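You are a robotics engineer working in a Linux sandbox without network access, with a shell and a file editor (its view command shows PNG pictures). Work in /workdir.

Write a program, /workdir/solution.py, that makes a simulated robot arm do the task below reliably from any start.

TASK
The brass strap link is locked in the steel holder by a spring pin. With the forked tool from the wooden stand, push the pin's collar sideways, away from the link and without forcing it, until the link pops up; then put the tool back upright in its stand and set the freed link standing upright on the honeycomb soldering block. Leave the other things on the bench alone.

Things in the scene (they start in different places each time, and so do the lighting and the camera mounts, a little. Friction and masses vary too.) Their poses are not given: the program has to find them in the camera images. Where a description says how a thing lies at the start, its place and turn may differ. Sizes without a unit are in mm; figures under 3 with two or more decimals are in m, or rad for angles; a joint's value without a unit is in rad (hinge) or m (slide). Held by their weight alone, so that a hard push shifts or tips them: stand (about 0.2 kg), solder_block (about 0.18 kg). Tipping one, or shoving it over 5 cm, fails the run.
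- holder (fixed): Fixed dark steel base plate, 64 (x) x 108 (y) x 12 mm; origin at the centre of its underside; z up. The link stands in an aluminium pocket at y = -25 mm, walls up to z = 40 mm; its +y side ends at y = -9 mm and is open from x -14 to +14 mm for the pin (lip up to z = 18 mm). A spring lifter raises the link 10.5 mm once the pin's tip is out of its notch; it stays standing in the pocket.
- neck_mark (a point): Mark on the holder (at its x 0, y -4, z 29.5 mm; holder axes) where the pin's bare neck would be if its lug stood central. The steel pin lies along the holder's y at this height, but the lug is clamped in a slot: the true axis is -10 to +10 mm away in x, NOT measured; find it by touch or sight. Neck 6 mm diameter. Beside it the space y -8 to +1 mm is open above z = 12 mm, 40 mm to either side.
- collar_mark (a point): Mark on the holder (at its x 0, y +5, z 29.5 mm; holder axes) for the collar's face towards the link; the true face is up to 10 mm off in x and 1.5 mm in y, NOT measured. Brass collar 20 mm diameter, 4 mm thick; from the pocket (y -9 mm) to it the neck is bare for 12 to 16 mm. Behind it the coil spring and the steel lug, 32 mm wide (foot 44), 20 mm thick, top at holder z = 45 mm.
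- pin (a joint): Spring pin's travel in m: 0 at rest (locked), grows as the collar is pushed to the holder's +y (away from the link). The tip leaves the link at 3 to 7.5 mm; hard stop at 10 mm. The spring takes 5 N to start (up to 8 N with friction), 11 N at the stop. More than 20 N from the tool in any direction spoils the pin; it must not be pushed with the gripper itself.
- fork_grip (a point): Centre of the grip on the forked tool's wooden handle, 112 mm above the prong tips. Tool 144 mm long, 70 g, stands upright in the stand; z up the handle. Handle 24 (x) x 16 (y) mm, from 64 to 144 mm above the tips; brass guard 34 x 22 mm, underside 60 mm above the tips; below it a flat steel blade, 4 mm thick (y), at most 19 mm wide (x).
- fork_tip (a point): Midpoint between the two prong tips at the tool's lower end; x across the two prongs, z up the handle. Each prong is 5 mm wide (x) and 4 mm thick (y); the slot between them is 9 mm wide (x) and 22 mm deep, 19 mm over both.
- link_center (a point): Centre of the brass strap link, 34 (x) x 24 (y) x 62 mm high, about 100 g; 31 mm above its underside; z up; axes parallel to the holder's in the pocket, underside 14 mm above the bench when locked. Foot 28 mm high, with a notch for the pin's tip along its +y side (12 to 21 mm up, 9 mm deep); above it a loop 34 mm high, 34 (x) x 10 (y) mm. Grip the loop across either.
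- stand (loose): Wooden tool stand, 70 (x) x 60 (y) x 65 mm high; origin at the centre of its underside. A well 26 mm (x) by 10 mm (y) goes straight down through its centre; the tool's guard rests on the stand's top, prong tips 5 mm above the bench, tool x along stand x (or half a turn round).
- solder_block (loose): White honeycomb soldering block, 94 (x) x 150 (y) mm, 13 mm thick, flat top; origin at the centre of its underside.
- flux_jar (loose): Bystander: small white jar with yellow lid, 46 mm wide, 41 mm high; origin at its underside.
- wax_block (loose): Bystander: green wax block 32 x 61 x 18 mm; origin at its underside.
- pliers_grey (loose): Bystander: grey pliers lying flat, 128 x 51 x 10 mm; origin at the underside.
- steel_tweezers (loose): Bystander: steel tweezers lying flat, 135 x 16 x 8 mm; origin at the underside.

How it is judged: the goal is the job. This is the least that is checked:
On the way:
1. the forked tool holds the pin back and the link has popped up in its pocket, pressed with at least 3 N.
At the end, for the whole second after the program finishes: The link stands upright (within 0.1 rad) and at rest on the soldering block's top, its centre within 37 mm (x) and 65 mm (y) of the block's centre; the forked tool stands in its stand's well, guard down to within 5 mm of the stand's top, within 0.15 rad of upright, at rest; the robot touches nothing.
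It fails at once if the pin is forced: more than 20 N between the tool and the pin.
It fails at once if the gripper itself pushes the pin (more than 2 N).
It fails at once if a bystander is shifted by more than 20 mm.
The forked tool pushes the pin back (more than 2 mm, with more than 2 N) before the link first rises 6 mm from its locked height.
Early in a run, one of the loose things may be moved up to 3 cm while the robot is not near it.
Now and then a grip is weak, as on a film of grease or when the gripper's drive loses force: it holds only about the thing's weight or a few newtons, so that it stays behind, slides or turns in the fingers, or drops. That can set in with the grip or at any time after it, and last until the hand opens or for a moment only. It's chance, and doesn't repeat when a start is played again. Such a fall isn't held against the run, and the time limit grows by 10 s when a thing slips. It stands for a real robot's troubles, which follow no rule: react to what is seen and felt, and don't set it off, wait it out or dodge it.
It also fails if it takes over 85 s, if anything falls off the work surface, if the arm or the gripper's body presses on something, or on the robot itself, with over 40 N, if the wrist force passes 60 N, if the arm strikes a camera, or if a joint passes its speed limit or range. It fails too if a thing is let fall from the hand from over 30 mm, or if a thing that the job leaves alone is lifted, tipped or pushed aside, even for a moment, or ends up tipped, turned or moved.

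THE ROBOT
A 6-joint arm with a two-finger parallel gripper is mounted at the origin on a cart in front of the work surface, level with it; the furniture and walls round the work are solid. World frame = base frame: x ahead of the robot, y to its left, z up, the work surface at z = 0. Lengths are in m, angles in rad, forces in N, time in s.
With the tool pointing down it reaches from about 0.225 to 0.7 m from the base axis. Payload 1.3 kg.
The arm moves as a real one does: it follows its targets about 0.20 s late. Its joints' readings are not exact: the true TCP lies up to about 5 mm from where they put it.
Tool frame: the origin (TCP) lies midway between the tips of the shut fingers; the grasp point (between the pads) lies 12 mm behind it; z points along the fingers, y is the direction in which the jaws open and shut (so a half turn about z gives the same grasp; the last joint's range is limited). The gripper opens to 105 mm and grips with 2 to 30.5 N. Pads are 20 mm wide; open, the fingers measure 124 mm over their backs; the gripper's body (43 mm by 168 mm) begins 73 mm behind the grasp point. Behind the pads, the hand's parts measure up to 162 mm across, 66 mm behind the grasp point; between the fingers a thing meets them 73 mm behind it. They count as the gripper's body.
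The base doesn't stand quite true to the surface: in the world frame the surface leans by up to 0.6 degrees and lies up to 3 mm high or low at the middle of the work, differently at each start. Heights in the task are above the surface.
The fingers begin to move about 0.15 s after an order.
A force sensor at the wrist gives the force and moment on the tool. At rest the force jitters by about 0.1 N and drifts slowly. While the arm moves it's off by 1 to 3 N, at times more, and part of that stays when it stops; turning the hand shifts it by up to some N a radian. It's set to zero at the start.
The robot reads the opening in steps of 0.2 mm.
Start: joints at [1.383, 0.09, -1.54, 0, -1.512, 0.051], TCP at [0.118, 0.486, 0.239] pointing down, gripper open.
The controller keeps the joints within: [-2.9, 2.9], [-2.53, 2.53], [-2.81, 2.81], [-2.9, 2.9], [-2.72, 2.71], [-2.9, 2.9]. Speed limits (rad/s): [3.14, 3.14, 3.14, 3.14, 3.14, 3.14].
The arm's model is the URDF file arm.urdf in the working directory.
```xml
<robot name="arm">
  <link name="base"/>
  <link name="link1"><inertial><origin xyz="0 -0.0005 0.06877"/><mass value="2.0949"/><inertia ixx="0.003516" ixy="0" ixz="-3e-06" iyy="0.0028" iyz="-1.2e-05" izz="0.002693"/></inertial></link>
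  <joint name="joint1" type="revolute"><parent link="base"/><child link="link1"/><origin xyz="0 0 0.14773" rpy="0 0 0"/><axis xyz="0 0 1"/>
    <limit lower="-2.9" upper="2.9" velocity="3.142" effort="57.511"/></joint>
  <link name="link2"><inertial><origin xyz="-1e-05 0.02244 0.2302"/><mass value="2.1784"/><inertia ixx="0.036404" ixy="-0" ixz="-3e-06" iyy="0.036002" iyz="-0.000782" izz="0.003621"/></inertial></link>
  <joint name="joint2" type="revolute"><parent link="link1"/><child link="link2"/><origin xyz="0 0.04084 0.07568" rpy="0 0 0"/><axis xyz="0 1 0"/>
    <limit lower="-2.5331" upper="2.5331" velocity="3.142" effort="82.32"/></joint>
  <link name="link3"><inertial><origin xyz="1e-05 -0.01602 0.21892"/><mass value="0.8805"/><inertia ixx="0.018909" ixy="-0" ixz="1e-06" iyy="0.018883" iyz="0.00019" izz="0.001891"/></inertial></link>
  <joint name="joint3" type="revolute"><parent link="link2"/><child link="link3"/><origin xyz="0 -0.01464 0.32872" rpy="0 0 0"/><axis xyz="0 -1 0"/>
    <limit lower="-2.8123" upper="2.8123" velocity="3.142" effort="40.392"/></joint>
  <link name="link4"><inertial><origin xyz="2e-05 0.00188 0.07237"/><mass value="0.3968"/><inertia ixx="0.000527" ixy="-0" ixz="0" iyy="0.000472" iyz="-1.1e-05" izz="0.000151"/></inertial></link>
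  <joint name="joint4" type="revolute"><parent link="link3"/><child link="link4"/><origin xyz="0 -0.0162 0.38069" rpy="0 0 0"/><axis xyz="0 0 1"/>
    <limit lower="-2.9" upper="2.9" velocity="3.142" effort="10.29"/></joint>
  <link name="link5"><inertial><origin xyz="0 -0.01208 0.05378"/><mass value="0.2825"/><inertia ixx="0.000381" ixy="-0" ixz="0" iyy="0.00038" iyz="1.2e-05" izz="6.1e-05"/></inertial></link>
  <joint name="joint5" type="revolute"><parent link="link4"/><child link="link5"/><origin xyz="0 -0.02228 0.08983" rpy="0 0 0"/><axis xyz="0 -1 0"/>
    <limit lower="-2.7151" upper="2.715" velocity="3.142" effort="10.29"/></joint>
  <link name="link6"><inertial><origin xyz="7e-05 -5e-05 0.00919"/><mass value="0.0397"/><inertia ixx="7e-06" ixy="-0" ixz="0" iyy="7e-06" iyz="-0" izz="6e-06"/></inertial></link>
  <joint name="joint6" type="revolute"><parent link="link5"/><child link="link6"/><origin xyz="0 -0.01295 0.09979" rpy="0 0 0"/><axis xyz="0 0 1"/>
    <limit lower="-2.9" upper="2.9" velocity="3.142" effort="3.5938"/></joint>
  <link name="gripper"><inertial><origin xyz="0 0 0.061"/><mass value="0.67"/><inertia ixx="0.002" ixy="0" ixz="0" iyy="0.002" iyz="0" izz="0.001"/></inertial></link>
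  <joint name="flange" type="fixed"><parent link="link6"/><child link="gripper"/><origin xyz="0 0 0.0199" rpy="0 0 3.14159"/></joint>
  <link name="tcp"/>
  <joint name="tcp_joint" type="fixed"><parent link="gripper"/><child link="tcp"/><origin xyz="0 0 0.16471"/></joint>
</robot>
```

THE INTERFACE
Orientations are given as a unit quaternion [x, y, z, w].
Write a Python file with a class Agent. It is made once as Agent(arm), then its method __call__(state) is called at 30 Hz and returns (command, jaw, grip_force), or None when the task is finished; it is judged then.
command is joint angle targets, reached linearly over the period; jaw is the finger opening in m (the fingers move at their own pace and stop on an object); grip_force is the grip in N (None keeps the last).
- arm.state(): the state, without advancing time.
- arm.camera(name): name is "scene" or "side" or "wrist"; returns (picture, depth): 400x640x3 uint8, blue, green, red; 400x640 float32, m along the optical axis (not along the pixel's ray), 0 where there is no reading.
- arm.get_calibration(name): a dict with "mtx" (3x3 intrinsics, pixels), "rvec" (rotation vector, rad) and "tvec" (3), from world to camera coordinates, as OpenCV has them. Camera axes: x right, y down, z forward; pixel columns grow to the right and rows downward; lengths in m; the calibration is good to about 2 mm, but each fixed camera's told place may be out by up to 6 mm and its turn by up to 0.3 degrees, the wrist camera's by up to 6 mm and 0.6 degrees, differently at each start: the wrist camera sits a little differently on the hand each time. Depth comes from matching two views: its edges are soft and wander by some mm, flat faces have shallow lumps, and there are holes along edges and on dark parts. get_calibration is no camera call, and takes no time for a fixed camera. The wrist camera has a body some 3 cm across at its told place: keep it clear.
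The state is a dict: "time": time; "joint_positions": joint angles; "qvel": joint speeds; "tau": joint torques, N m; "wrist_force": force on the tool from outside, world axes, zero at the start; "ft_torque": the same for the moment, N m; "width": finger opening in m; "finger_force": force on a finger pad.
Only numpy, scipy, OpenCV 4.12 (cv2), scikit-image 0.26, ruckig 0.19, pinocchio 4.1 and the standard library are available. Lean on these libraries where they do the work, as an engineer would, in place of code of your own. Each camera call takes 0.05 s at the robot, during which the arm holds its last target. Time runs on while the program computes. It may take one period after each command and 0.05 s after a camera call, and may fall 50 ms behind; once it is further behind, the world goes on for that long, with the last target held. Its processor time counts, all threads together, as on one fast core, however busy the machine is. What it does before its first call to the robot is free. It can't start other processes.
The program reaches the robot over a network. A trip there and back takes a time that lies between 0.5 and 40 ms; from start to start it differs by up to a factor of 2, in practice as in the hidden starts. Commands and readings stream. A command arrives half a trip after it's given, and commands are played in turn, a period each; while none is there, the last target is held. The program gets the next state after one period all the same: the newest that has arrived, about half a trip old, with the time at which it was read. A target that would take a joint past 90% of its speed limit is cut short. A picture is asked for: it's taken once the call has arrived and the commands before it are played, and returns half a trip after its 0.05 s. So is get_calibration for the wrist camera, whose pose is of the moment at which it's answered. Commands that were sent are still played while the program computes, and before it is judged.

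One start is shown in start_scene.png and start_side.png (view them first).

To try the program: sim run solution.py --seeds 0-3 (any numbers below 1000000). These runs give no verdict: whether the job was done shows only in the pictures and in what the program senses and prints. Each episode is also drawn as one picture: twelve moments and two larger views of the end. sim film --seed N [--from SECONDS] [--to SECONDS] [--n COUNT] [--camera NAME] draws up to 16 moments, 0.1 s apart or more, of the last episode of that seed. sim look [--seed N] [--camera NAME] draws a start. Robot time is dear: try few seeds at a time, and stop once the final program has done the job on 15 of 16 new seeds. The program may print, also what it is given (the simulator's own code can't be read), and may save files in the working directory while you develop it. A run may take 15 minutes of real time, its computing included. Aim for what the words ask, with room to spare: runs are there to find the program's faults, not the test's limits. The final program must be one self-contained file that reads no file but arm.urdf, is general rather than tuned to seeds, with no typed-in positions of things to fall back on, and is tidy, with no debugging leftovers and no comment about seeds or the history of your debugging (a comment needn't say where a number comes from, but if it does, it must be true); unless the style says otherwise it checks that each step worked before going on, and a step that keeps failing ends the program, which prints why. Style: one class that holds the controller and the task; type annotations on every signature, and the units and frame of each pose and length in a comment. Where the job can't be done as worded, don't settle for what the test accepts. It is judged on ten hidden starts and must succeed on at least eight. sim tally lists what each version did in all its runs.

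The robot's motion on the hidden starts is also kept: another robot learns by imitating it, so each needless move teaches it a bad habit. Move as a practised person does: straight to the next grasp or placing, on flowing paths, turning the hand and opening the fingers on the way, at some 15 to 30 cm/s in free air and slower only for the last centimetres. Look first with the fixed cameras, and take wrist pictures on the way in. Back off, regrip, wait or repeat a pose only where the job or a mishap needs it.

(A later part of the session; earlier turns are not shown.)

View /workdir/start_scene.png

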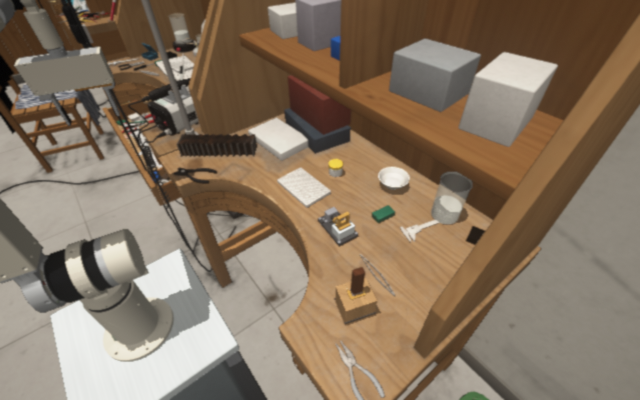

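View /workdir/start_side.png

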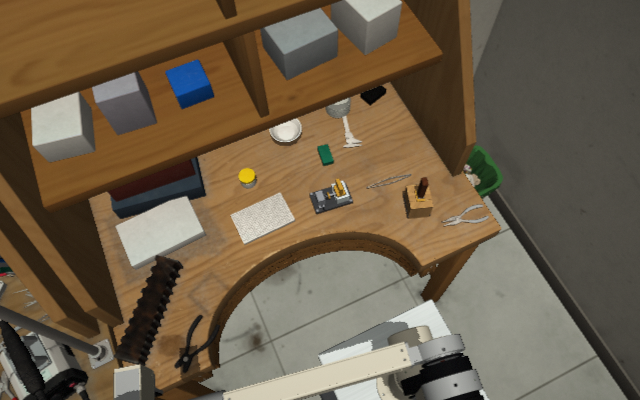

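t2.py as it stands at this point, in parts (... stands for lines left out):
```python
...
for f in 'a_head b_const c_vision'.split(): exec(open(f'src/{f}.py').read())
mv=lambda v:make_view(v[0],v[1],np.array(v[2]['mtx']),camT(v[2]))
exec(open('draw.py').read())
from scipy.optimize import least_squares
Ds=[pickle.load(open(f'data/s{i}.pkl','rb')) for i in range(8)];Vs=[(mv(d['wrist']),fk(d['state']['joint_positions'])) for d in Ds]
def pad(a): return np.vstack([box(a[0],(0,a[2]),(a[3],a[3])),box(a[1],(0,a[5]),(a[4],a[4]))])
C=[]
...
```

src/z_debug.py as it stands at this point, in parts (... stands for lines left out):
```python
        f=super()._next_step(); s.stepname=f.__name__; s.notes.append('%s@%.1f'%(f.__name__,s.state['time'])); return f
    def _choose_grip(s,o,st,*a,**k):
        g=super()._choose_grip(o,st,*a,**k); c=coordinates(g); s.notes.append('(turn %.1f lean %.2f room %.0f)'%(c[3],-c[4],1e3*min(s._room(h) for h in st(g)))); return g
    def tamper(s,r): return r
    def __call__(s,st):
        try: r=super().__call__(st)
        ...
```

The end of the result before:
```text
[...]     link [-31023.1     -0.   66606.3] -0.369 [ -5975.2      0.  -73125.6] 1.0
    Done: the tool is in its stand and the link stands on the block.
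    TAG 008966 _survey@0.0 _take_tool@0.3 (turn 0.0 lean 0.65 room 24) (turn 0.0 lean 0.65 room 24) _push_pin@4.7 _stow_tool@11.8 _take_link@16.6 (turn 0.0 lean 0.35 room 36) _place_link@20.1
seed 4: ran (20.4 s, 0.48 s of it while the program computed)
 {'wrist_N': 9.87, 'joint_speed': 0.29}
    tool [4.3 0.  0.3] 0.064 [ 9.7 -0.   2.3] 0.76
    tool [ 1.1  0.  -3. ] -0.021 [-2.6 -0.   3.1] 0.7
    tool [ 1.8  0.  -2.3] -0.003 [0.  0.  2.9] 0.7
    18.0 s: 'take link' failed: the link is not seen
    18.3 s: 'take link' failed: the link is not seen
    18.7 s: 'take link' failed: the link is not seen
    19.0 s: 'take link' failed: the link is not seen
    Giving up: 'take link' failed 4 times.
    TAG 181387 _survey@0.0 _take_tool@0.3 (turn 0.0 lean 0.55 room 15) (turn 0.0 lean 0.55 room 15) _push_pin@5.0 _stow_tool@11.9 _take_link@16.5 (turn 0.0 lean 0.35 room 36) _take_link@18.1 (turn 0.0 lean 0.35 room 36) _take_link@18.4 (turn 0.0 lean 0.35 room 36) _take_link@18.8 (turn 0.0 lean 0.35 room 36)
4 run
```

```bash
cd /workdir; sed -i 's/(5,15),0,.5/(85,15),0,.5/' an.py; python an.py 4 fits | tail -9; python an.py 4 pics 1 18.1; cp m.png m2.png; python an.py 3 pics;python -c "
import cv2,numpy as np
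a=cv2.imread('m2.png');b=cv2.imread('m.png');cv2.imwrite('m.png',np.vstack([a[100:400],a[500:],b[100:400],b[500:]]))"
cat > t3.py <<'E'
from u import *
import sys
from solution import *
class Arm:
    def __init__(s,d): s.d=d
    def state(s): return s.d['state']
    def camera(s,n): return s.d[n][:2]
    def get_calibration(s,n): return s.d[n][2]
d=pickle.load(open('data/s0.pkl','rb'));A=Agent(Arm(d));list(A._survey());print(A.stand[:3,3],yaw_of(A.stand),len(A.obstacles))
o=A.obstacles;k=(o[:,1]<-.35)&(o[:,0]>.4)&(o[:,0]<.6)&(o[:,2]<.3);print(np.percentile(o[k,1],[50,70,80,90,95,99,100]))
for turn in (0,-1.57,1.57):
  for lean in (0,.2,.35,.55,.75,.9):
    g=grip_at(.092,turn,lean);t=A.stand@pose_at(z=.005)@g;H=[drawn_back(t,*VIEW_OFFSET),t,drawn_back(t,0,.093),drawn_back(A.holder@g,0,.098),A.holder@pose_at(*COLLAR_MARK)@g]
    p=A._trace([coordinates(h) for h in H]);print(turn,lean,[round(A._room(h)*1e3) for h in H],None if p is None else abs(p).max(0))
E
python t3.py
```

View /workdir/m.png

```text
13 wrist 18.3 locate<_sight_link [ 0.5459 -0.0117 -0.0041] -0.194 0.57
14 scene 18.5 locate<<genexpr> [ 0.5285 -0.1697  0.0044] 0.021 0.98
15 side 18.5 locate<<genexpr> [ 0.5344 -0.1748 -0.0057] 0.019 0.94
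14 scene 18.5 locate<<genexpr> [0.5209 0.1746 0.0039] -0.155 0.99
16 wrist 18.7 locate<_sight_link [ 0.5458 -0.0118 -0.0041] -0.189 0.53
17 scene 18.9 locate<<genexpr> [ 0.5302 -0.1695  0.0043] 0.044 0.98
18 side 18.9 locate<<genexpr> [ 0.5344 -0.1748 -0.006 ] 0.008 0.93
17 scene 18.9 locate<<genexpr> [0.5207 0.1744 0.0042] -0.155 0.99
19 wrist 19.0 locate<_sight_link [ 0.5459 -0.0118 -0.0041] -0.189 0.54
[ 0.4851 -0.3213  0.    ] -0.24679477344772166 18711
[-0.3908 -0.3893 -0.3874 -0.3862 -0.3854 -0.3836 -0.3732]
0 0 [27, 0, 0, 0, 35] [1.3835 0.6038 2.2108 0.0001 1.5433 0.392 ]
0 0.2 [32, 0, 0, 1, 25] [1.3835 0.7056 2.2707 0.0805 1.5115 0.4606]
0 0.35 [45, 0, 7, 21, 37] [1.3835 0.7846 2.3195 0.1627 1.5115 0.5299]
0 0.55 [50, 0, 13, 50, 50] [1.3835 0.894  2.3905 0.3535 1.5115 0.6614]
0 0.75 [50, 0, 22, 50, 50] [1.3835 1.0091 2.4626 0.7458 1.5115 1.0306]
0 0.9 [50, 0, 28, 50, 50] [1.3835 1.0997 2.5175 1.3355 1.5115 1.5328]
-1.57 0 [5, 0, 14, 0, 35] [1.3835 0.4454 2.1034 0.0003 1.5115 1.7687]
-1.57 0.2 [0, 0, 15, 0, 14] [1.3835 0.5258 2.1696 0.2141 1.5115 1.9306]
-1.57 0.35 [0, 3, 10, 0, 3] [1.3835 0.5905 2.2199 0.3854 1.5115 2.0375]
-1.57 0.55 [8, 12, 2, 0, 0] [1.3835 0.6756 2.2906 0.6159 1.5317 2.1577]
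-1.57 0.75 [0, 6, 3, 0, 0] [1.3835 0.7581 2.3688 0.8335 1.6177 2.2529]
-1.57 0.9 [0, 6, 0, 0, 0] [1.3835 0.8173 2.4271 0.981  1.687  2.3096]
1.57 0 [0, 10, 22, 0, 35] [1.3835 0.5787 2.1802 0.0003 1.5413 1.9679]
1.57 0.2 [0, 0, 0, 1, 34] [1.3835 0.629  2.2067 0.212  1.5115 2.0664]
1.57 0.35 [0, 0, 0, 6, 39] [1.3835 0.6645 2.227  0.3711 1.6049 2.1177]
1.57 0.55 [0, 0, 0, 11, 41] [1.3835 0.7082 2.2538 0.573  1.7416 2.1628]
1.57 0.75 [0, 0, 0, 19, 50] [1.3835 0.8192 2.2801 0.7554 1.8766 2.2108]
1.57 0.9 [0, 0, 0, 30, 50] [1.3835 0.9064 2.2995 0.8781 1.9733 2.2287]
```

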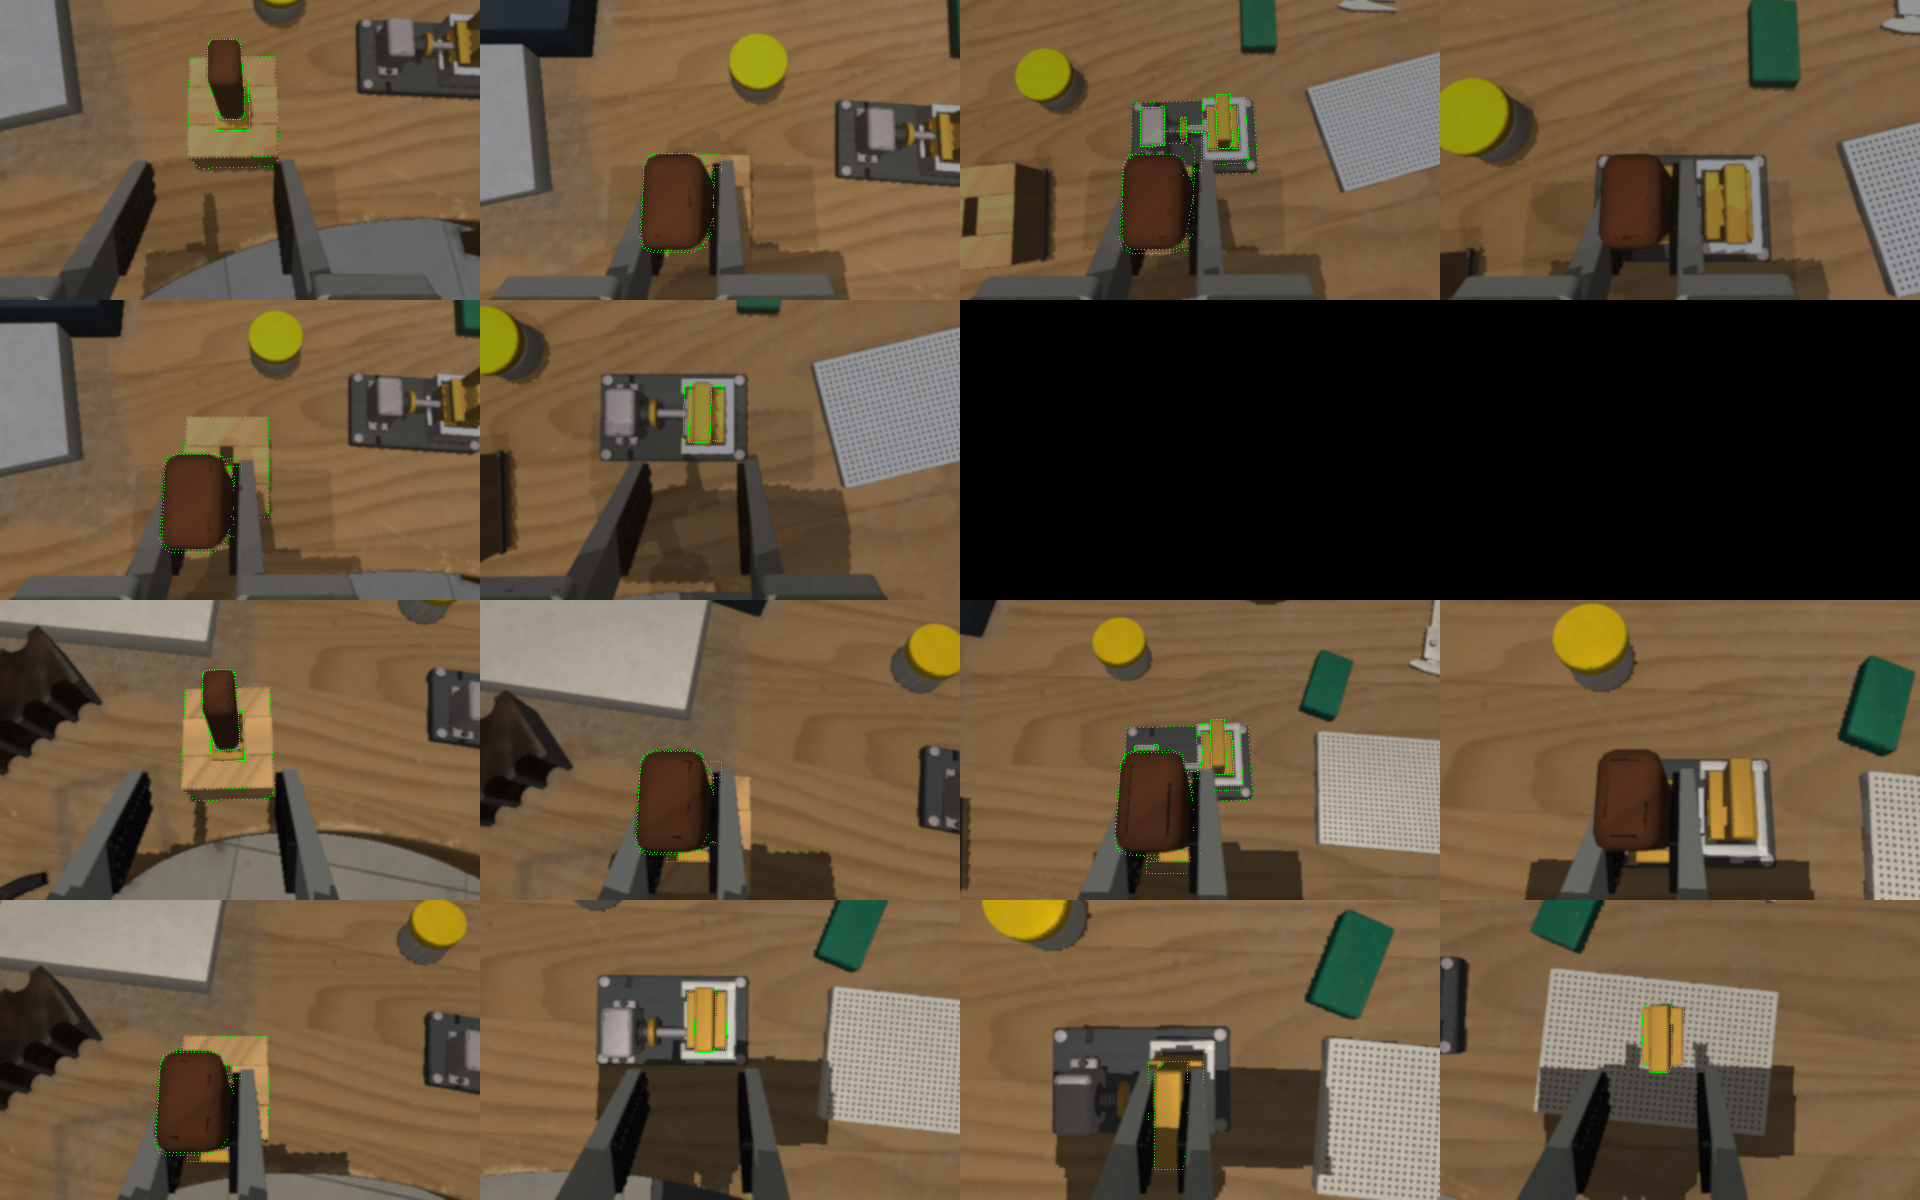

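```bash
cd /workdir; python - <<'E'
s=open('src/d_agent.py').read()
def sub(a,b,new):
    global s
    i=s.index(a);j=s.index(b,i) if b else len(s);s=s[:i]+new+s[j:]
sub('        self.mount = np.eye(4)','    def __call__','''        self.calibrations = {}  # intrinsics and told pose of each camera
        self.mount = np.eye(4)  # the wrist camera in the hand frame
        self.obstacles = np.zeros((0, 3))  # points that the hand must keep clear of
        self.clutter = np.zeros((0, 3))  # points on the things that lie about on the bench
        self.stand = self.holder = self.block = self.link = None  # poses, once seen
        self.link_spot = np.eye(4)  # pose in which the link is to stand
        self.held = None  # "tool", "link" or "stand"
        self.lost = None  # "tool" or "link", while it is not where it should be
        self.lost_near = np.zeros(3)  # where that thing was last known to be
        self.grip = np.eye(4)  # the hand in the held thing's frame
        self.grip_width = 0.0
        self.grip_trusted = True
        self.handle_seen = np.eye(4)  # the tool in the hand frame, as the wrist camera last saw it
        self.stand_shifted = False
        self.link_freed = False
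        self.link_placed = False
        self.steps = self._task()

''')
sub('        if not self.tool_stowed:\n            return self._recover_tool','        return self._take_link if','''        if self.held == "stand":
            return self._release_stand
        if self.lost:
            return self._recover_tool if self.lost == "tool" else self._recover_link
''')
sub('        points = np.vstack([solid_points','        self.link = self.holder @','''        self.obstacles = np.vstack([self._surroundings(view) for view in views])
        self.clutter = np.vstack([view.points[view.grey & (abs(view.height) < 0.03)] for view in views])
''')
sub('    def _take_tool','    # ---- Seeing','''    def _take_tool(self) -> Steps:
        """Grip the handle low down, where the push has the least leverage, and draw the tool out."""
        grip = self._tool_grip(self.stand)
        if grip is None:
            yield from self._shift_stand()
            return
        self.jaw = 0.05
        yield from self._move(viewpoint(self.stand @ pose_at(z=TIP_IN_STAND) @ grip))
        view = yield from self._steady_look()
        tool, support = self._sight_stowed_tool(view, self._sight_stand(view, STAND_WITH_TOOL))
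        if support < SEEN:
            self.lost, self.lost_near = "tool", self.stand[:3, 3]
            raise RuntimeError("the tool is not in its stand")
        self.obstacles = np.vstack([self.obstacles, self._surroundings(view)])
        grip = self._tool_grip(self.stand)
        if grip is None:
            return
        grasp = level(tool, TOOL_GRIP) @ grip
        yield from self._move(drawn_back(grasp, 0.012, 0.025), blend=0.03)
        yield from self._move(grasp, NEAR)
        yield from self._close("tool", tool)
        yield from self._move(drawn_back(grasp, 0, TOOL_CARRY - TIP_IN_STAND))
        require(self._follow_slip(self._look("wrist")) < SLIP, "the tool has slid in the fingers")

    def _shift_stand(self) -> Steps:
        """Slide the stand, by as little as will do, to where the hand has room to take the tool."""
        require(not self.stand_shifted, "the hand has no room to take the tool")
        target = self._roomier_place()
        options = [pose_at(y=-0.008 * side) @ grip_at(0.045, side * np.pi / 2, lean)
                   for side in (-1, 1) for lean in (0.8, 0.95, 1.1)]
        grip = self._choose((grip, [viewpoint(self.stand @ grip), self.stand @ grip, target @ grip])
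                            for grip in options)
        require(grip is not None, "the hand has no room to take the tool or to shift its stand")
        self.jaw = 0.1
        yield from self._move(viewpoint(self.stand @ grip))
        self._sight_stand((yield from self._steady_look()), STAND_WITH_TOOL)
        target = self._roomier_place()
        yield from self._move(self.stand @ grip, NEAR)
        yield from self._close("stand", self.stand)
        self.stand_shifted = True
        yield from self._move(drawn_back(target @ grip, 0, 0.001), 2 * TOUCH)
        self.stand = target

    def _release_stand(self) -> Steps:
        """Let go of the stand and draw back from it, clear of the handle."""
        yield from self._open()
        yield from self._move(drawn_back(pose_at(*self.goal) @ DOWN, 0.075, 0.13), blend=0.03)

    def _push_pin(self) -> Steps:
        """Set the fork astride the neck and push the collar until the link has popped up."""
        yield from self._move(viewpoint(self.holder @ pose_at(*COLLAR_MARK) @ pose_at(y=-FORK_GAP) @ self.grip))
        view = yield from self._steady_look()
        require(self._follow_slip(view) < SLIP, "the tool has slid in the fingers")
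        neck = self._sight_pin(view) @ pose_at(y=-FORK_GAP)
        try:
            neck = yield from self._straddle(neck)
            yield from self._press_collar(neck)
        except RuntimeError:
            if self.held:
                yield from self._withdraw_fork(neck)
            raise
        yield from self._withdraw_fork(neck)

    def _straddle(self, neck: Array) -> Steps:
        """Lower the fork over the neck, stepping aside if a prong lands on it; return the neck's pose."""
        yield from self._move(neck @ pose_at(z=0.016) @ self.grip, blend=0.004)
        side = 1.0
        for sideways in (0, 0.0025, -0.0025, 0.005, -0.005):
            aim = neck @ pose_at(side * sideways)
            if sideways:
                yield from self._move(drawn_back(self._hand(), 0, 0.005), NEAR)
                yield from self._move(aim @ pose_at(z=0.009) @ self.grip, TOUCH)
            push = yield from self._lower(aim @ self.grip, [(-FORK_DEPTH, TOUCH)])
            if push is None or self._held_in(aim)[2] < -FORK_DEPTH / 2:
                return aim
            if not sideways:
                side = np.copysign(1, push @ neck[:3, 0])
        raise RuntimeError("the fork does not go over the neck")

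    def _press_collar(self, neck: Array) -> Steps:
        """Push along the y axis of `neck`, further each time that the link is seen to be still down."""
        start = pose_at(*self.goal) @ DOWN
        rest = np.median(self.forces, axis=0)

        def strained() -> bool:
            self.grip_trusted &= self.state["width"] < self.grip_width + 0.002
            return not self.grip_trusted or np.linalg.norm(self.forces[-1] - rest) > PUSH_FORCE

        # The strokes allow for the gap and for the give of the arm; the force limit ends an overlong one.
        for stroke in (0.017, 0.0195, 0.022):
            stopped = yield from self._move(pose_at(*stroke * neck[:3, 1]) @ start, PUSH, until=strained)
            yield from self._wait(0.2)
            view = self._look("wrist")
            self.grip_trusted &= self._follow_slip(view) < SLIP
            risen = self._sight_link(view)
            self.link_freed = risen is not None and risen[2, 3] - self.holder[2, 3] > LINK_LOCKED[2] + 0.006
            if self.link_freed or stopped or not self.grip_trusted:
                break
        require(self.link_freed, "the link has not popped up")
        self.link = self.link @ pose_at(z=LINK_RISE)

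    def _withdraw_fork(self, neck: Array) -> Steps:
        """Let the spring back and lift the fork; if it has slipped, first rest it on the plate and regrip."""
        hand = pose_at(*self.goal) @ DOWN
        stroke = (np.linalg.inv(neck) @ hand @ np.linalg.inv(self.grip))[1, 3]
        hand = pose_at(*-stroke * neck[:3, 1]) @ hand
        yield from self._move(hand, 2 * TOUCH, blend=0.001)
        if not self.grip_trusted and self._held_in(neck)[2] < 0:
            yield from self._lower(hand, [(-0.008, TOUCH)])
            for self.jaw in (self.grip_width + 0.006, 0.0):
                yield from self._wait(0.4)
            self._follow_slip(self._look("wrist"))
        yield from self._move(drawn_back(hand, 0, TOOL_CARRY - COLLAR_MARK[2] + FORK_DEPTH), blend=0.012)

    def _stow_tool(self) -> Steps:
        """Lower the blade into the well until the guard is felt on the stand, and let go."""
        tip = self._held_in(self.stand)
        if np.hypot(*tip[:2]) > 0.015 or tip[2] > STAND_TOP + 0.01:
            yield from self._move(drawn_back(self.stand @ self.grip, 0.03, TOOL_CARRY))
            view = yield from self._steady_look()
            self._follow_slip(view)
            with suppress(RuntimeError):  # if the grip hides the stand, its last pose must do
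                self._sight_stand(view, STAND)
            yield from self._move(drawn_back(self.stand @ self.grip, 0, STAND_TOP + 0.016), blend=0.004)
        for x, y in ((0, 0), (0, 0.004), (0, -0.004), (0.005, 0), (-0.005, 0), (0, 0.008), (0, -0.008)):
            seat = self.stand @ pose_at(x, y, TIP_IN_STAND)
            seated = seat @ self.grip
            if x or y:
                yield from self._move(drawn_back(self._hand(), 0, STAND_TOP + 0.01 - self._held_in(self.stand)[2]))
                yield from self._move(drawn_back(seated, 0, STAND_TOP + 0.005), TOUCH)
            push = yield from self._lower(seated, [(0.048, 2 * TOUCH), (0.005, NEAR), (-0.006, TOUCH)])
            if push is None or self._held_in(seat)[2] < 0.012:
                break
        else:
            yield from self._move(drawn_back(seated, 0, TOOL_CARRY), NEAR)
            raise RuntimeError("the tool does not go down its well")
        yield from self._open()
        yield from self._move(drawn_back(seated, 0.06 * self.grip[2, 0], 0.165 - seated[2, 3]), blend=0.012)

    def _take_link(self) -> Steps:
        """Grip the loop of the upright link and lift it clear."""
        grip = self._link_grip(self.link)
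        self.jaw = 0.036 + 0.024 * abs(grip[0, 1])
        yield from self._move(drawn_back(self.link @ grip, 0.035, 0.07))
        self._review(self._overview())
        link = self._sight_link((yield from self._steady_look()))
        if link is None:
            self.lost, self.lost_near = "link", self.link[:3, 3]
            raise RuntimeError("the link is not where it stood")
        grasp = level(link, LINK_GRIP) @ self._link_grip(self.link)
        yield from self._move(drawn_back(grasp, 0.008, 0.03), blend=0.02)
        yield from self._move(grasp, NEAR)
        yield from self._close("link", link)
        yield from self._move(drawn_back(grasp, 0, LINK_CARRY - link[2, 3]), NEAR, blend=0.012)

    def _place_link(self) -> Steps:
        """Lower the link until the block is felt, let go, and see that it stands."""
        placed = self.link_spot @ self.grip
        yield from self._move(drawn_back(placed, 0, LINK_CARRY - BLOCK_TOP), blend=0.02)
        yield from self._lower(placed, [(0.024, NEAR), (0.004, 3 * TOUCH), (-0.008, TOUCH)])
        yield from self._open()
        self.link = self.link_spot
        self.lost, self.lost_near = "link", self.link[:3, 3]
        yield from self._move(placed @ pose_at(z=-0.065))
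        link = self._sight_link((yield from self._steady_look()))
        self.link_placed = link is not None and self._stands_on_block(link)
        require(self.link_placed, "the link is not seen standing on the block")

    # ---- Fallen things ----

    def _recover_tool(self) -> Steps:
        """Pick the tool up from where it fell, with a grip that can bring it upright into the stand."""
        view, points = yield from self._find_lost("brown")
        _, tool = min((settle(points, TOOL[:1], guess) for guess in resting_poses(points, TOOL[:1])),
                      key=lambda entry: entry[0])
        flipped = tool @ pose_at(z=TOOL[0][:, 2].min() + TOOL[0][:, 2].max(), roll=np.pi)
        metal = view.points[(view.brass | view.grey) & (view.height > 0.002)]
        if abs(tool[2, 2]) > 0.8:
            tool = max(tool, flipped, key=lambda pose: pose[2, 2])
        else:
            tool = max(tool, flipped, key=lambda pose: np.sum(distance(metal, [TOOL[1], BLADE], pose) < 0.002))
        tip = apply(np.linalg.inv(self.stand), tool[:3, 3])
        if tool[2, 2] > 0.98 and np.hypot(*tip[:2]) < 0.02 and tip[2] < 0.02:
            self.lost = None
            return
        plan = self._choose(
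            ((pose, grip), [*fetching(pose @ grip), drawn_back(self.stand @ grip, 0.03, TOOL_CARRY),
                            drawn_back(self.stand @ grip, 0, STAND_TOP + 0.016), self.stand @ grip])
            for pose, grip in self._fallen_grips(view, tool, [*TOOL, BLADE], (0.1, 0.12)))
        require(plan is not None, "no grip on the fallen tool leaves room for the hand")
        yield from self._fetch("tool", *plan)
        self.grip_trusted = False

    def _recover_link(self) -> Steps:
        """Pick the link up from where it fell, with a grip that can stand it on the block."""
        view, points = yield from self._find_lost("brass")
        _, link = min((settle(points, LINK_SOLID, guess) for guess in resting_poses(points, LINK_SOLID)),
                      key=lambda entry: entry[0])
        self.link_placed = self._stands_on_block(link)
        if self.link_placed:
            return
        spots = [self._spot(turn) for turn in sorted(np.arange(-3, 3.1, 0.5), key=abs)]
        plan = self._choose(
            ((pose, grip, spot), [*fetching(pose @ grip), drawn_back(spot @ grip, 0, LINK_CARRY), spot @ grip])
            for pose, grip in self._fallen_grips(view, link, LINK_SOLID, (0.05,))
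            for spot in spots if abs(yaw_of(spot @ grip)) < 2.2)
        require(plan is not None, "no grip on the fallen link leaves room for the hand")
        pose, grip, self.link_spot = plan
        yield from self._fetch("link", pose, grip)

    def _find_lost(self, colour: str) -> Steps:
        """Look down on the lost thing; return the picture and the points on its parts of this colour."""
        self.jaw = 0.08
        yield from self._move(drawn_back(self._hand(), 0.01, max(0, 0.16 - self._hand()[2, 3])), blend=0.01)
        for _ in range(3):
            x, y, _ = self.lost_near
            hands = [pose_at(x - back, y, 0.16, heading, -lean) @ DOWN for back in (0.03, 0.07, 0.11, 0.15)
                     for lean in (0.35, 0.55) for heading in (0, np.arctan2(y, x))]
            hand = self._choose((hand, [hand]) for hand in hands)
            require(hand is not None, f"the hand has no room to look for the {self.lost}")
            yield from self._move(hand)
            view = yield from self._steady_look()
            points = self._lost_points(view, colour)
            if points is not None and np.linalg.norm(points.mean(0)[:2] - (x, y)) < 0.05:
                return view, points
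            for name in ("side", "scene"):
                if points is None:
                    points = self._lost_points(self._look(name), colour)
            require(points is not None, f"the {self.lost} is nowhere to be seen")
            self.lost_near = points.mean(0)
        raise RuntimeError(f"the wrist camera does not see the {self.lost}")

    def _lost_points(self, view: View, colour: str) -> Array | None:
        """Points of the hand-sized patch of this colour that is nearest to where the thing was lost."""
        mask = getattr(view, colour) & (view.height > 0.006) & (view.height < 0.16)
        if colour == "brass":  # the stand's wood and the tool's guard are much the same colour
            mask[mask] = distance(view.points[mask], STAND_WITH_TOOL, self.stand) > 0.005
        mask = cv2.erode(mask.astype(np.uint8), np.ones((2, 2), np.uint8)) > 0
        found = []
        for points in blobs(view, mask):
            width, length = np.sort(cv2.minAreaRect(points[:, :2] * 1000)[1]) / 1000
            if 0.01 < width < 0.05 and 0.02 < length < 0.1:
                found.append(points)
        return min(found, key=lambda points: np.linalg.norm((points.mean(0) - self.lost_near)[:2]), default=None)

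    @staticmethod
    def _fallen_grips(view: View, thing: Array, shape: Shape, heights: Sequence[float]) -> list[tuple[Array, Array]]:
        """Pairs of pose and grip that come from above and have room for the fingers, the steepest first."""
        others = view.points[view.height > 0.004]
        others = others[np.linalg.norm(others - apply(thing, np.array([0, 0, heights[0]])), axis=1) < 0.08][::3]
        others = others[distance(others, shape, thing) > 0.005]
        found = []
        for flip, turn, lean, height in itertools.product(
                (0, np.pi), np.arange(4) * np.pi / 2, (0.35, 0.6, 0.8, 1.0, 1.2, -0.6, -0.8), heights):
            pose, grip = thing @ pose_at(yaw=flip), grip_at(height, turn, lean)
            hand = pose @ grip
            if hand[2, 2] > -0.6 or abs(hand[2, 1]) > 0.6:
                continue
            fingers = [(FINGER + (0, opening_for(grip) / 2, 0)) * (1, side, 1) for side in (1, -1)]
            for shallower in (0, 0.004, 0.008, 0.012, 0.015):
                hand = pose @ grip @ pose_at(z=-shallower)
                corners = apply(hand, np.vstack(fingers))
                above = (corners[:, 2] - corners[:, :2] @ view.plane[:2] - view.plane[2]).min()
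                if above > 0.0015 and np.sum(distance(others, fingers, hand) < 0.001) < 4:
                    found.append((hand[2, 2] + 0.5 * abs(lean), pose, grip @ pose_at(z=-shallower)))
                    break
        return [entry[1:] for entry in sorted(found, key=lambda entry: entry[0])]

    def _fetch(self, name: str, thing: Array, grip: Array) -> Steps:
        """Come in along the fingers, grip a fallen thing and raise it high enough to be turned upright."""
        before, grasp, raised = fetching(thing @ grip)
        self.jaw = opening_for(grip)
        yield from self._move(before, blend=0.01)
        yield from self._move(grasp @ pose_at(z=-0.012), NEAR, blend=0.002)
        yield from self._lower(grasp, [(0, TOUCH)])
        yield from self._close(name, thing)
        self.lost = None
        yield from self._move(raised, blend=0.02)

''')
sub('        self.tool_stowed = any(','    def _sight_stand','''        if not any(locate(view, STAND_WITH_TOOL, self.stand, 0.015, (0,))[1] > SEEN for view in views):
            self.lost, self.lost_near = "tool", self.stand[:3, 3]
            raise RuntimeError("the tool is not in its stand")

    def _surroundings(self, view: View) -> Array:
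        """The solid points of a view, without those on the robot, the stand and the tool."""
        points = solid_points(view)
        tip = self._hand()[:3, 3]
        spine = [*(joint.translation for joint in self.data.oMi), tip]
        bones = np.vstack([np.linspace(start, end, 10) for start, end in itertools.pairwise(spine)])
        from_wrist = np.linalg.norm(view.camera[:3, 3] - tip) < 0.2  # which sees no more of it than the hand
        if from_wrist:
            on_robot = distance(points, [box(30, (-62, 62), (-130, 15))], self._hand()) < 0
        else:
            on_robot = KDTree(bones).query(points)[0] < 0.12
        on_stand = (np.linalg.norm(points[:, :2] - self.stand[:2, 3], axis=1) < 0.052) & (points[:, 2] < 0.17)
        return points[~on_robot & ~on_stand]

''')
s=s.replace('''        self.holder = level(holder, COLLAR_MARK[2])
''','''        self.holder = level(holder, COLLAR_MARK[2])
        self.link = self.holder @ pose_at(*LINK_LOCKED)
''')
sub('    def _link_is_up','    def _trace','''    def _sight_link(self, view: View) -> Array | None:
        """Pose of the link from the flat top of its loop, if it stands near its last known place."""
        points = view.points[view.brass & (view.height > 0.055) & (view.height < 0.1)]
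        points = points[(abs(apply(np.linalg.inv(self.link), points)[:, :2]) < (0.028, 0.015)).all(1)]
        if len(points) < 200:
            return None
        points = points[abs(points[:, 2] - np.percentile(points[:, 2], 80)) < 0.003]
        centre = np.median(points, axis=0)
        turns = yaw_of(self.link) + np.array([-0.1, 0, 0.1])
        top = search(view, LOOP_TOP, [pose_at(*centre, turn) for turn in turns], grid(0.001, 0.003, 0.002))
        top, support = fit(view, LOOP_TOP, top, ON_PLANE)
        return top @ pose_at(z=-LINK_HEIGHT) if support > SEEN / 2 else None

    def _stands_on_block(self, link: Array) -> bool:
        """Whether a link with this pose is upright on the block, well inside its rim."""
        x, y, _ = apply(np.linalg.inv(self.block), link[:3, 3])
        height = link[2, 3] - self.holder[2, 3]
        return link[2, 2] > 0.98 and abs(x) < 0.026 and abs(y) < 0.054 and abs(height - BLOCK_TOP) < 0.01

    def _sight_handle(self, view: View) -> Array:
        """The held tool in the hand frame, allowing that it has slid along itself or turned on the pads."""
        hand = view.camera @ np.linalg.inv(self.mount)
        along = self.handle_seen[:3, 2]
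        pivot = pose_at(z=-GRIP_DEPTH, pitch=np.arctan2(along[0], along[2]))  # hand frame, z up the handle
        tool = np.linalg.inv(pivot) @ self.handle_seen  # pivot frame
        shape = [apply(tool, part) for part in TOOL]
        cover = [apply(hand, FINGER + (0, self.state["width"] / 2, 0))]
        seen = search(view, shape, [hand @ pivot], grid(0.0005, 0, 0.0015), cover)
        seen, support = fit(view, shape, seen, ON_PADS, cover)
        if support < 0.8:
            poses = [hand @ pivot @ pose_at(pitch=turn) @ pose_at(z=-slide)
                     for turn in np.arange(-0.36, 0.37, 0.015) for slide in (0, 0.02, 0.04)]
            other, rival = fit(view, shape, search(view, shape, poses, grid(0.002, z=0.01), cover), ON_PADS, cover)
            if rival > support + 0.1:
                seen = other
        return np.linalg.inv(hand) @ seen @ tool

    def _follow_slip(self, view: View) -> float:
        """Correct the grip if the tool is seen to have moved in the fingers; return how far its tip has."""
        seen = self._sight_handle(view)
        seen[1, 3] = self.handle_seen[1, 3]
        slip = np.linalg.inv(self.handle_seen) @ seen  # tool frame
        if np.linalg.norm(slip[:3, 3]) > 0.0015:
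            self.grip, self.handle_seen = np.linalg.inv(slip) @ self.grip, seen
        return float(np.linalg.norm(slip[:3, 3]))

    # ---- Planning ----

    def _tool_grip(self, stand: Array) -> Array | None:
        """The grip across the handle's flats, which bear the push, leaning as far as the shelf demands."""
        def route(grip: Array) -> list[Array]:
            return [viewpoint(stand @ grip), drawn_back(stand @ grip, 0, TIP_IN_STAND),
                    drawn_back(stand @ grip, 0, TOOL_CARRY), drawn_back(self.holder @ grip, 0, TOOL_CARRY)]

        grips = (grip_at(TOOL_GRIP, 0, lean) for lean in (0.35, 0.45, 0.55, 0.65, 0.75))
        return self._choose((grip, route(grip)) for grip in grips)

    def _roomier_place(self) -> Array:
        """The nearest pose for the stand that is free of other things and lets the hand take the tool."""
        moves = itertools.product((0.015, 0.025, 0.035), np.arange(8) * np.pi / 4, (0, -0.3, 0.3))
        near = self.clutter[np.linalg.norm(self.clutter - self.stand[:3, 3], axis=1) < 0.1]
        near = near[distance(near, STAND, self.stand) > 0.008]
        for shift, heading, turn in sorted(moves, key=lambda move: move[0] + 0.07 * abs(move[2])):
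            stand = pose_at(shift * np.cos(heading), shift * np.sin(heading)) @ self.stand @ pose_at(yaw=turn)
            if np.sum(distance(near, STAND, stand) < 0.005) > 3:
                continue
            grip = self._tool_grip(stand)
            if grip is not None and self._room(stand @ grip) > CLEARANCE:
                return stand
        raise RuntimeError("there is no free place near the stand where the hand has room")

    def _spot(self, turn: float) -> Array:
        """Pose of the link on the middle of the block, turned this far from how it stood."""
        return pose_at(*self.block[:2, 3], self.holder[2, 3] + BLOCK_TOP, yaw_of(self.link) + turn)

    def _link_grip(self, link: Array) -> Array:
        """Choose the grip on the upright link, and with it the pose in which it will be set down."""
        def route(grip: Array, spot: Array) -> list[Array]:
            return [drawn_back(link @ grip, 0.035, 0.07), link @ grip, drawn_back(link @ grip, 0, 0.045),
                    drawn_back(spot @ grip, 0, LINK_CARRY - BLOCK_TOP), spot @ grip]

        options = ((grip_at(LINK_GRIP, turn, lean), self._spot(twist)) for turn in (0, np.pi / 2, -np.pi / 2)
                   for twist in (0, -0.5, 0.5) for lean in (0.35, 0.2, 0.5, 0.05, 0.65))
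        plan = self._choose((option, route(*option)) for option in options)
        require(plan is not None, "no grip on the link leaves room for the hand")
        grip, self.link_spot = plan
        return grip

    def _choose(self, options: Iterable[tuple[Any, list[Array]]]) -> Any:
        """The first option whose route of hand poses has room to spare, else the roomiest usable one, else None."""
        best, most = None, CLEARANCE / 2
        for option, hands in options:
            places = [coordinates(hand) for hand in hands]
            between = (pose_at(*place) @ DOWN for start, end in itertools.pairwise(places)
                       for place in np.linspace(start, end, 4)[1:-1])
            room = np.inf
            for hand in itertools.chain(hands, between):
                room = min(room, self._room(hand))
                if room <= most:
                    break
            if room > most and self._trace(places) is not None:
                best, most = option, room
                if room > CLEARANCE:
                    break
        return best

    def _room(self, hand: Array) -> float:
        """Least distance from the gripper's body, the wrist and its camera to the bench or an obstacle."""
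        parts = [*HAND, CAMERA + self.mount[:3, 3]]
        corners = apply(hand, np.vstack(parts))
        points = self.obstacles
        for axis, (low, high) in enumerate(zip(corners.min(0) - 0.02, corners.max(0) + 0.02)):
            points = points[(points[:, axis] > low) & (points[:, axis] < high)]
        if self.link_freed and self.lost != "tool":
            points = np.vstack([points, apply(self.stand, np.vstack(STAND_WITH_TOOL)),
                                apply(self.stand, TOOL[0] * (1, 1, 0.75))])
        return min(corners[:, 2].min(), distance(points, parts, hand).min(initial=np.inf))

''')
s=s.replace("abs(path[-1][4]) < 0.15","path[-1][4] * np.sign(self.joints[4]) < 0.15").replace("; None if out of range.","; None if the arm cannot.")
s=s.replace('''        for distance in left:''','''        for remaining in left:''').replace("if distance < blend","if remaining < blend")
sub('                if dropped:\n','                require(not dropped','''                if dropped:
                    self._note_loss()
''')
s=s.replace('''                require(not dropped, "the thing has slipped out of the fingers")\n''','')
sub('    def _feel','    def _wait','''    def _note_loss(self) -> None:
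        """Fail the step for an empty hand; a tool lost over its well has most likely dropped back in."""
        name, self.lost_near = self.held, self._held_in(np.eye(4))
        home = self.link if name == "link" else self.stand
        self.held = None
        if np.linalg.norm(self.lost_near[:2] - home[:2, 3]) > 0.008 and name != "stand":
            self.lost = name
        raise RuntimeError(f"the {name} has slipped out of the fingers")

    def _lower(self, hand: Array, stages: list[tuple[float, float]]) -> Steps:
        """Go down through (height above `hand`, speed) stages; return the force that stopped it, or None."""
        rest = np.median(self.forces, axis=0)
        for index, (height, speed) in enumerate(stages, start=1):
            last = index == len(stages)
            if not last and hand[2, 3] + height > self.goal[2]:
                continue
            limit = TOUCH_FORCE + 30 * (speed - TOUCH)  # the sensor errs more at speed

            def touching() -> bool:
                return min(self.forces[-1][2], self.forces[-2][2] + 1.5) - rest[2] > limit

            if (yield from self._move(drawn_back(hand, 0, height), speed, 0 if last else 0.003, touching)):
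                return self.forces[-1] - rest
        return None

''')
s=s.replace("a tool lost over its well has most likely dropped back in","a thing lost right above its seat has most likely dropped back")
s=s.replace('''        self.grip = np.linalg.inv(squared(np.linalg.inv(self._hand()) @ thing))
''','''        self.grip = np.linalg.inv(squared(np.linalg.inv(self._hand()) @ thing))
        if name == "tool":
            self.handle_seen = np.linalg.inv(self.grip)
            self.handle_seen = self._sight_handle(self._look("wrist"))
''')
open('src/d_agent.py','w').write(s)

s=open('src/c_vision.py').read()
s=s.replace('''        step = np.linalg.lstsq(jacobian * weight[:, None], error * weight, rcond=1e-4)[0]
''','''        damping = np.diag(basis @ (500, 500, 500, 20, 20, 20)) ** 2  # holds still what the edges leave open
        weighted = jacobian.T * weight ** 2
        step = np.linalg.solve(weighted @ jacobian + damping, weighted @ error)
''').replace("float(np.mean(found & (abs(error - jacobian @ step) < 1.5)))","float(np.sum(found & (abs(error - jacobian @ step) < 1.5)) / max(len(points), 50))")
s+='''
def viewpoint(hand: Array) -> Array:
    """The hand pose from which to view a goal on the way in; with more lean the handle hides more.

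    The tool and the pin are both viewed like this, so that the camera's errors largely cancel.
    """
    return drawn_back(hand, 0.03 + 0.09 * hand[2, 0], 0.068)


def fetching(grasp: Array) -> list[Array]:
    """Hand poses before, at and after the grasp of a fallen thing."""
    before = grasp @ pose_at(z=-0.1)
    return [before, grasp, drawn_back(before, 0, max(0, 0.17 - before[2, 3]))]


def opening_for(grip: Array) -> float:
    """Jaw opening for a grip on a fallen thing, which is wider along its x than along its y."""
    return 0.034 + 0.016 * abs(grip[0, 1])


def distance(points: Array, shape: Shape, pose: Array) -> Array:
    """Distance from each point to the nearest of a shape's boxes; negative inside."""
    local = apply(np.linalg.inv(pose), points)
    distances = []
    for part in shape:
        beyond = np.maximum(part.min(0) - local, local - part.max(0))
        distances.append(np.linalg.norm(np.maximum(beyond, 0), axis=1) + np.minimum(beyond.max(1), 0))
    return np.min(distances, axis=0)


def resting_poses(points: Array, shape: Shape) -> list[Array]:
    """Rough poses of a shape under the points seen on it from above: upright, and on each kind of side."""
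    centre = points.mean(0)
    axis = np.linalg.svd(points - centre, full_matrices=False)[2][0]
    heading, slope = np.arctan2(axis[1], axis[0]), np.arccos(np.clip(axis[2], -1, 1))
    corners = np.vstack(shape)
    turns = [pose_at(yaw=heading + turn) for turn in (0, np.pi / 2)]
    turns += [pose_at(yaw=heading, pitch=slope + flip) @ pose_at(yaw=turn)
              for flip in (0, np.pi) for turn in (0, np.pi / 2)]
    poses = []
    for turn in turns:
        turned = apply(turn, corners)
        middle = (turned.min(0) + turned.max(0)) / 2
        poses.append(pose_at(*(centre - middle)[:2], np.percentile(points[:, 2], 97) - turned[:, 2].max()) @ turn)
    return poses


def settle(points: Array, shape: Shape, guess: Array) -> tuple[float, Array]:
    """Move a shape until the points lie on its surface; return the misfit and its pose."""
    points = points[::1 + len(points) // 300]
    middle = pose_at(*np.vstack(shape).mean(0))

    def moved(change: Array) -> Array:
        return guess @ middle @ pose_at(*change) @ np.linalg.inv(middle)

    scale = np.repeat((0.005, 0.1), 3)
    result = least_squares(lambda change: np.r_[distance(points, shape, moved(change)) / 0.001, change / scale],
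                           np.zeros(6), loss="soft_l1", x_scale=scale, max_nfev=20)
    return result.cost, moved(result.x)

'''
open('src/c_vision.py','w').write(s)
s=open('src/b_const.py').read()
a=s.index('# Centres and half');b=s.index('CLEARANCE =');s=s[:a]+s[b:]
a=s.index('# The tool and the pin are both');b=s.index('FORK_DEPTH =');s=s[:a]+s[b:]
s=s.replace("BETWEEN_PADS = (0, 2, 4)  # x, z and pitch","ON_PADS = (1, 2, 4)  # y, z and pitch").replace("BLOCK_TOP =","STAND_TOP = 0.065\nBLOCK_TOP =").replace("PUSH_FORCE =","TOUCH_FORCE = 3.0\nPUSH_FORCE =")
s=s.replace("TOOL_CARRY =","TOOL_GRIP = 0.092  # height of the grip above the fork tip\nLINK_GRIP = 0.056  # height of the grip above the link's underside\nTOOL_CARRY =").replace("LINK_CARRY = 0.062","LINK_CARRY = 0.068").replace("TRIES =","SLIP = 0.004  # shift of the fork tip in the hand that calls for a new grip\nTRIES =")
open('src/b_const.py','w').write(s)
s=open('src/a_head.py').read()
s=s.replace("STAND =","BLADE = box(9.5, (-2, 2), (0, 60))\nSTAND =").replace("HOLDER =","LINK_SOLID = [box(17, (-5, 5), (28, 62)), box(17, (-12, 12), (0, 28))]\nLOOP_TOP = [box(17, (-5, 5), (0, 0))]  # about its own centre\nHOLDER =")
s=s.replace("FINGER =","""# The gripper's body, the wrist and the wrist's joint, in the hand frame.
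HAND = [box(22, (-84, 84), (-168, -78)), box(28, (-28, 28), (-255, -168)), box(50, (-50, 50), (-320, -250))]
CAMERA = box(20, (-20, 20), (-20, 20))  # the wrist camera's body, about its place
FINGER =""").replace("from scipy.spatial","from scipy.optimize import least_squares\nfrom scipy.spatial").replace("from types","from contextlib import suppress\nfrom types")
open('src/a_head.py','w').write(s)
s=open('src/z_debug.py').read()
a=s.index('    def _choose_grip');b=s.index('    def tamper')
s=s[:a]+'''    def _close(s,n,t):
        yield from super()._close(n,t); c=coordinates(s.grip); s.notes.append('(turn %.1f lean %.2f)'%(c[3],-c[4]))
    def _follow_slip(s,v):
        r=super()._follow_slip(v); s.notes.append('slip%.1f/%.2f'%(r*1e3,FITS[-1][2][1])); return r
    def _lower(s,h,st):
        r=yield from super()._lower(h,st); s.notes.append('low%s%.1f'%('-' if r is None else '!',1e3*(s._hand()-h)[2,3])); return r
'''+s[b:]
open('src/z_debug.py','w').write(s)
E
cat src/[a-d]_*.py > solution.py
cat > t4.py <<'E'
from u import *
from solution import *
o=[]
for r in (1,2,3,4):
    R=pickle.load(open(f'data/run{r}.pkl','rb'));W=[(a,m) for a,m in R['raw'] if m['name']=='wrist']
    for a,m in (W[1],W[4],W[6]):
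        v=make_view(*a);im=a[0].copy();im[v.brass]=(255,0,255);im[v.brown]=(255,255,0);o.append(im[100:])
cv2.imwrite('m.png',cv2.resize(np.vstack([np.hstack(o[i:i+3]) for i in range(0,12,3)]),None,fx=.7,fy=.7))
E
python t4.py
```

View /workdir/m.png

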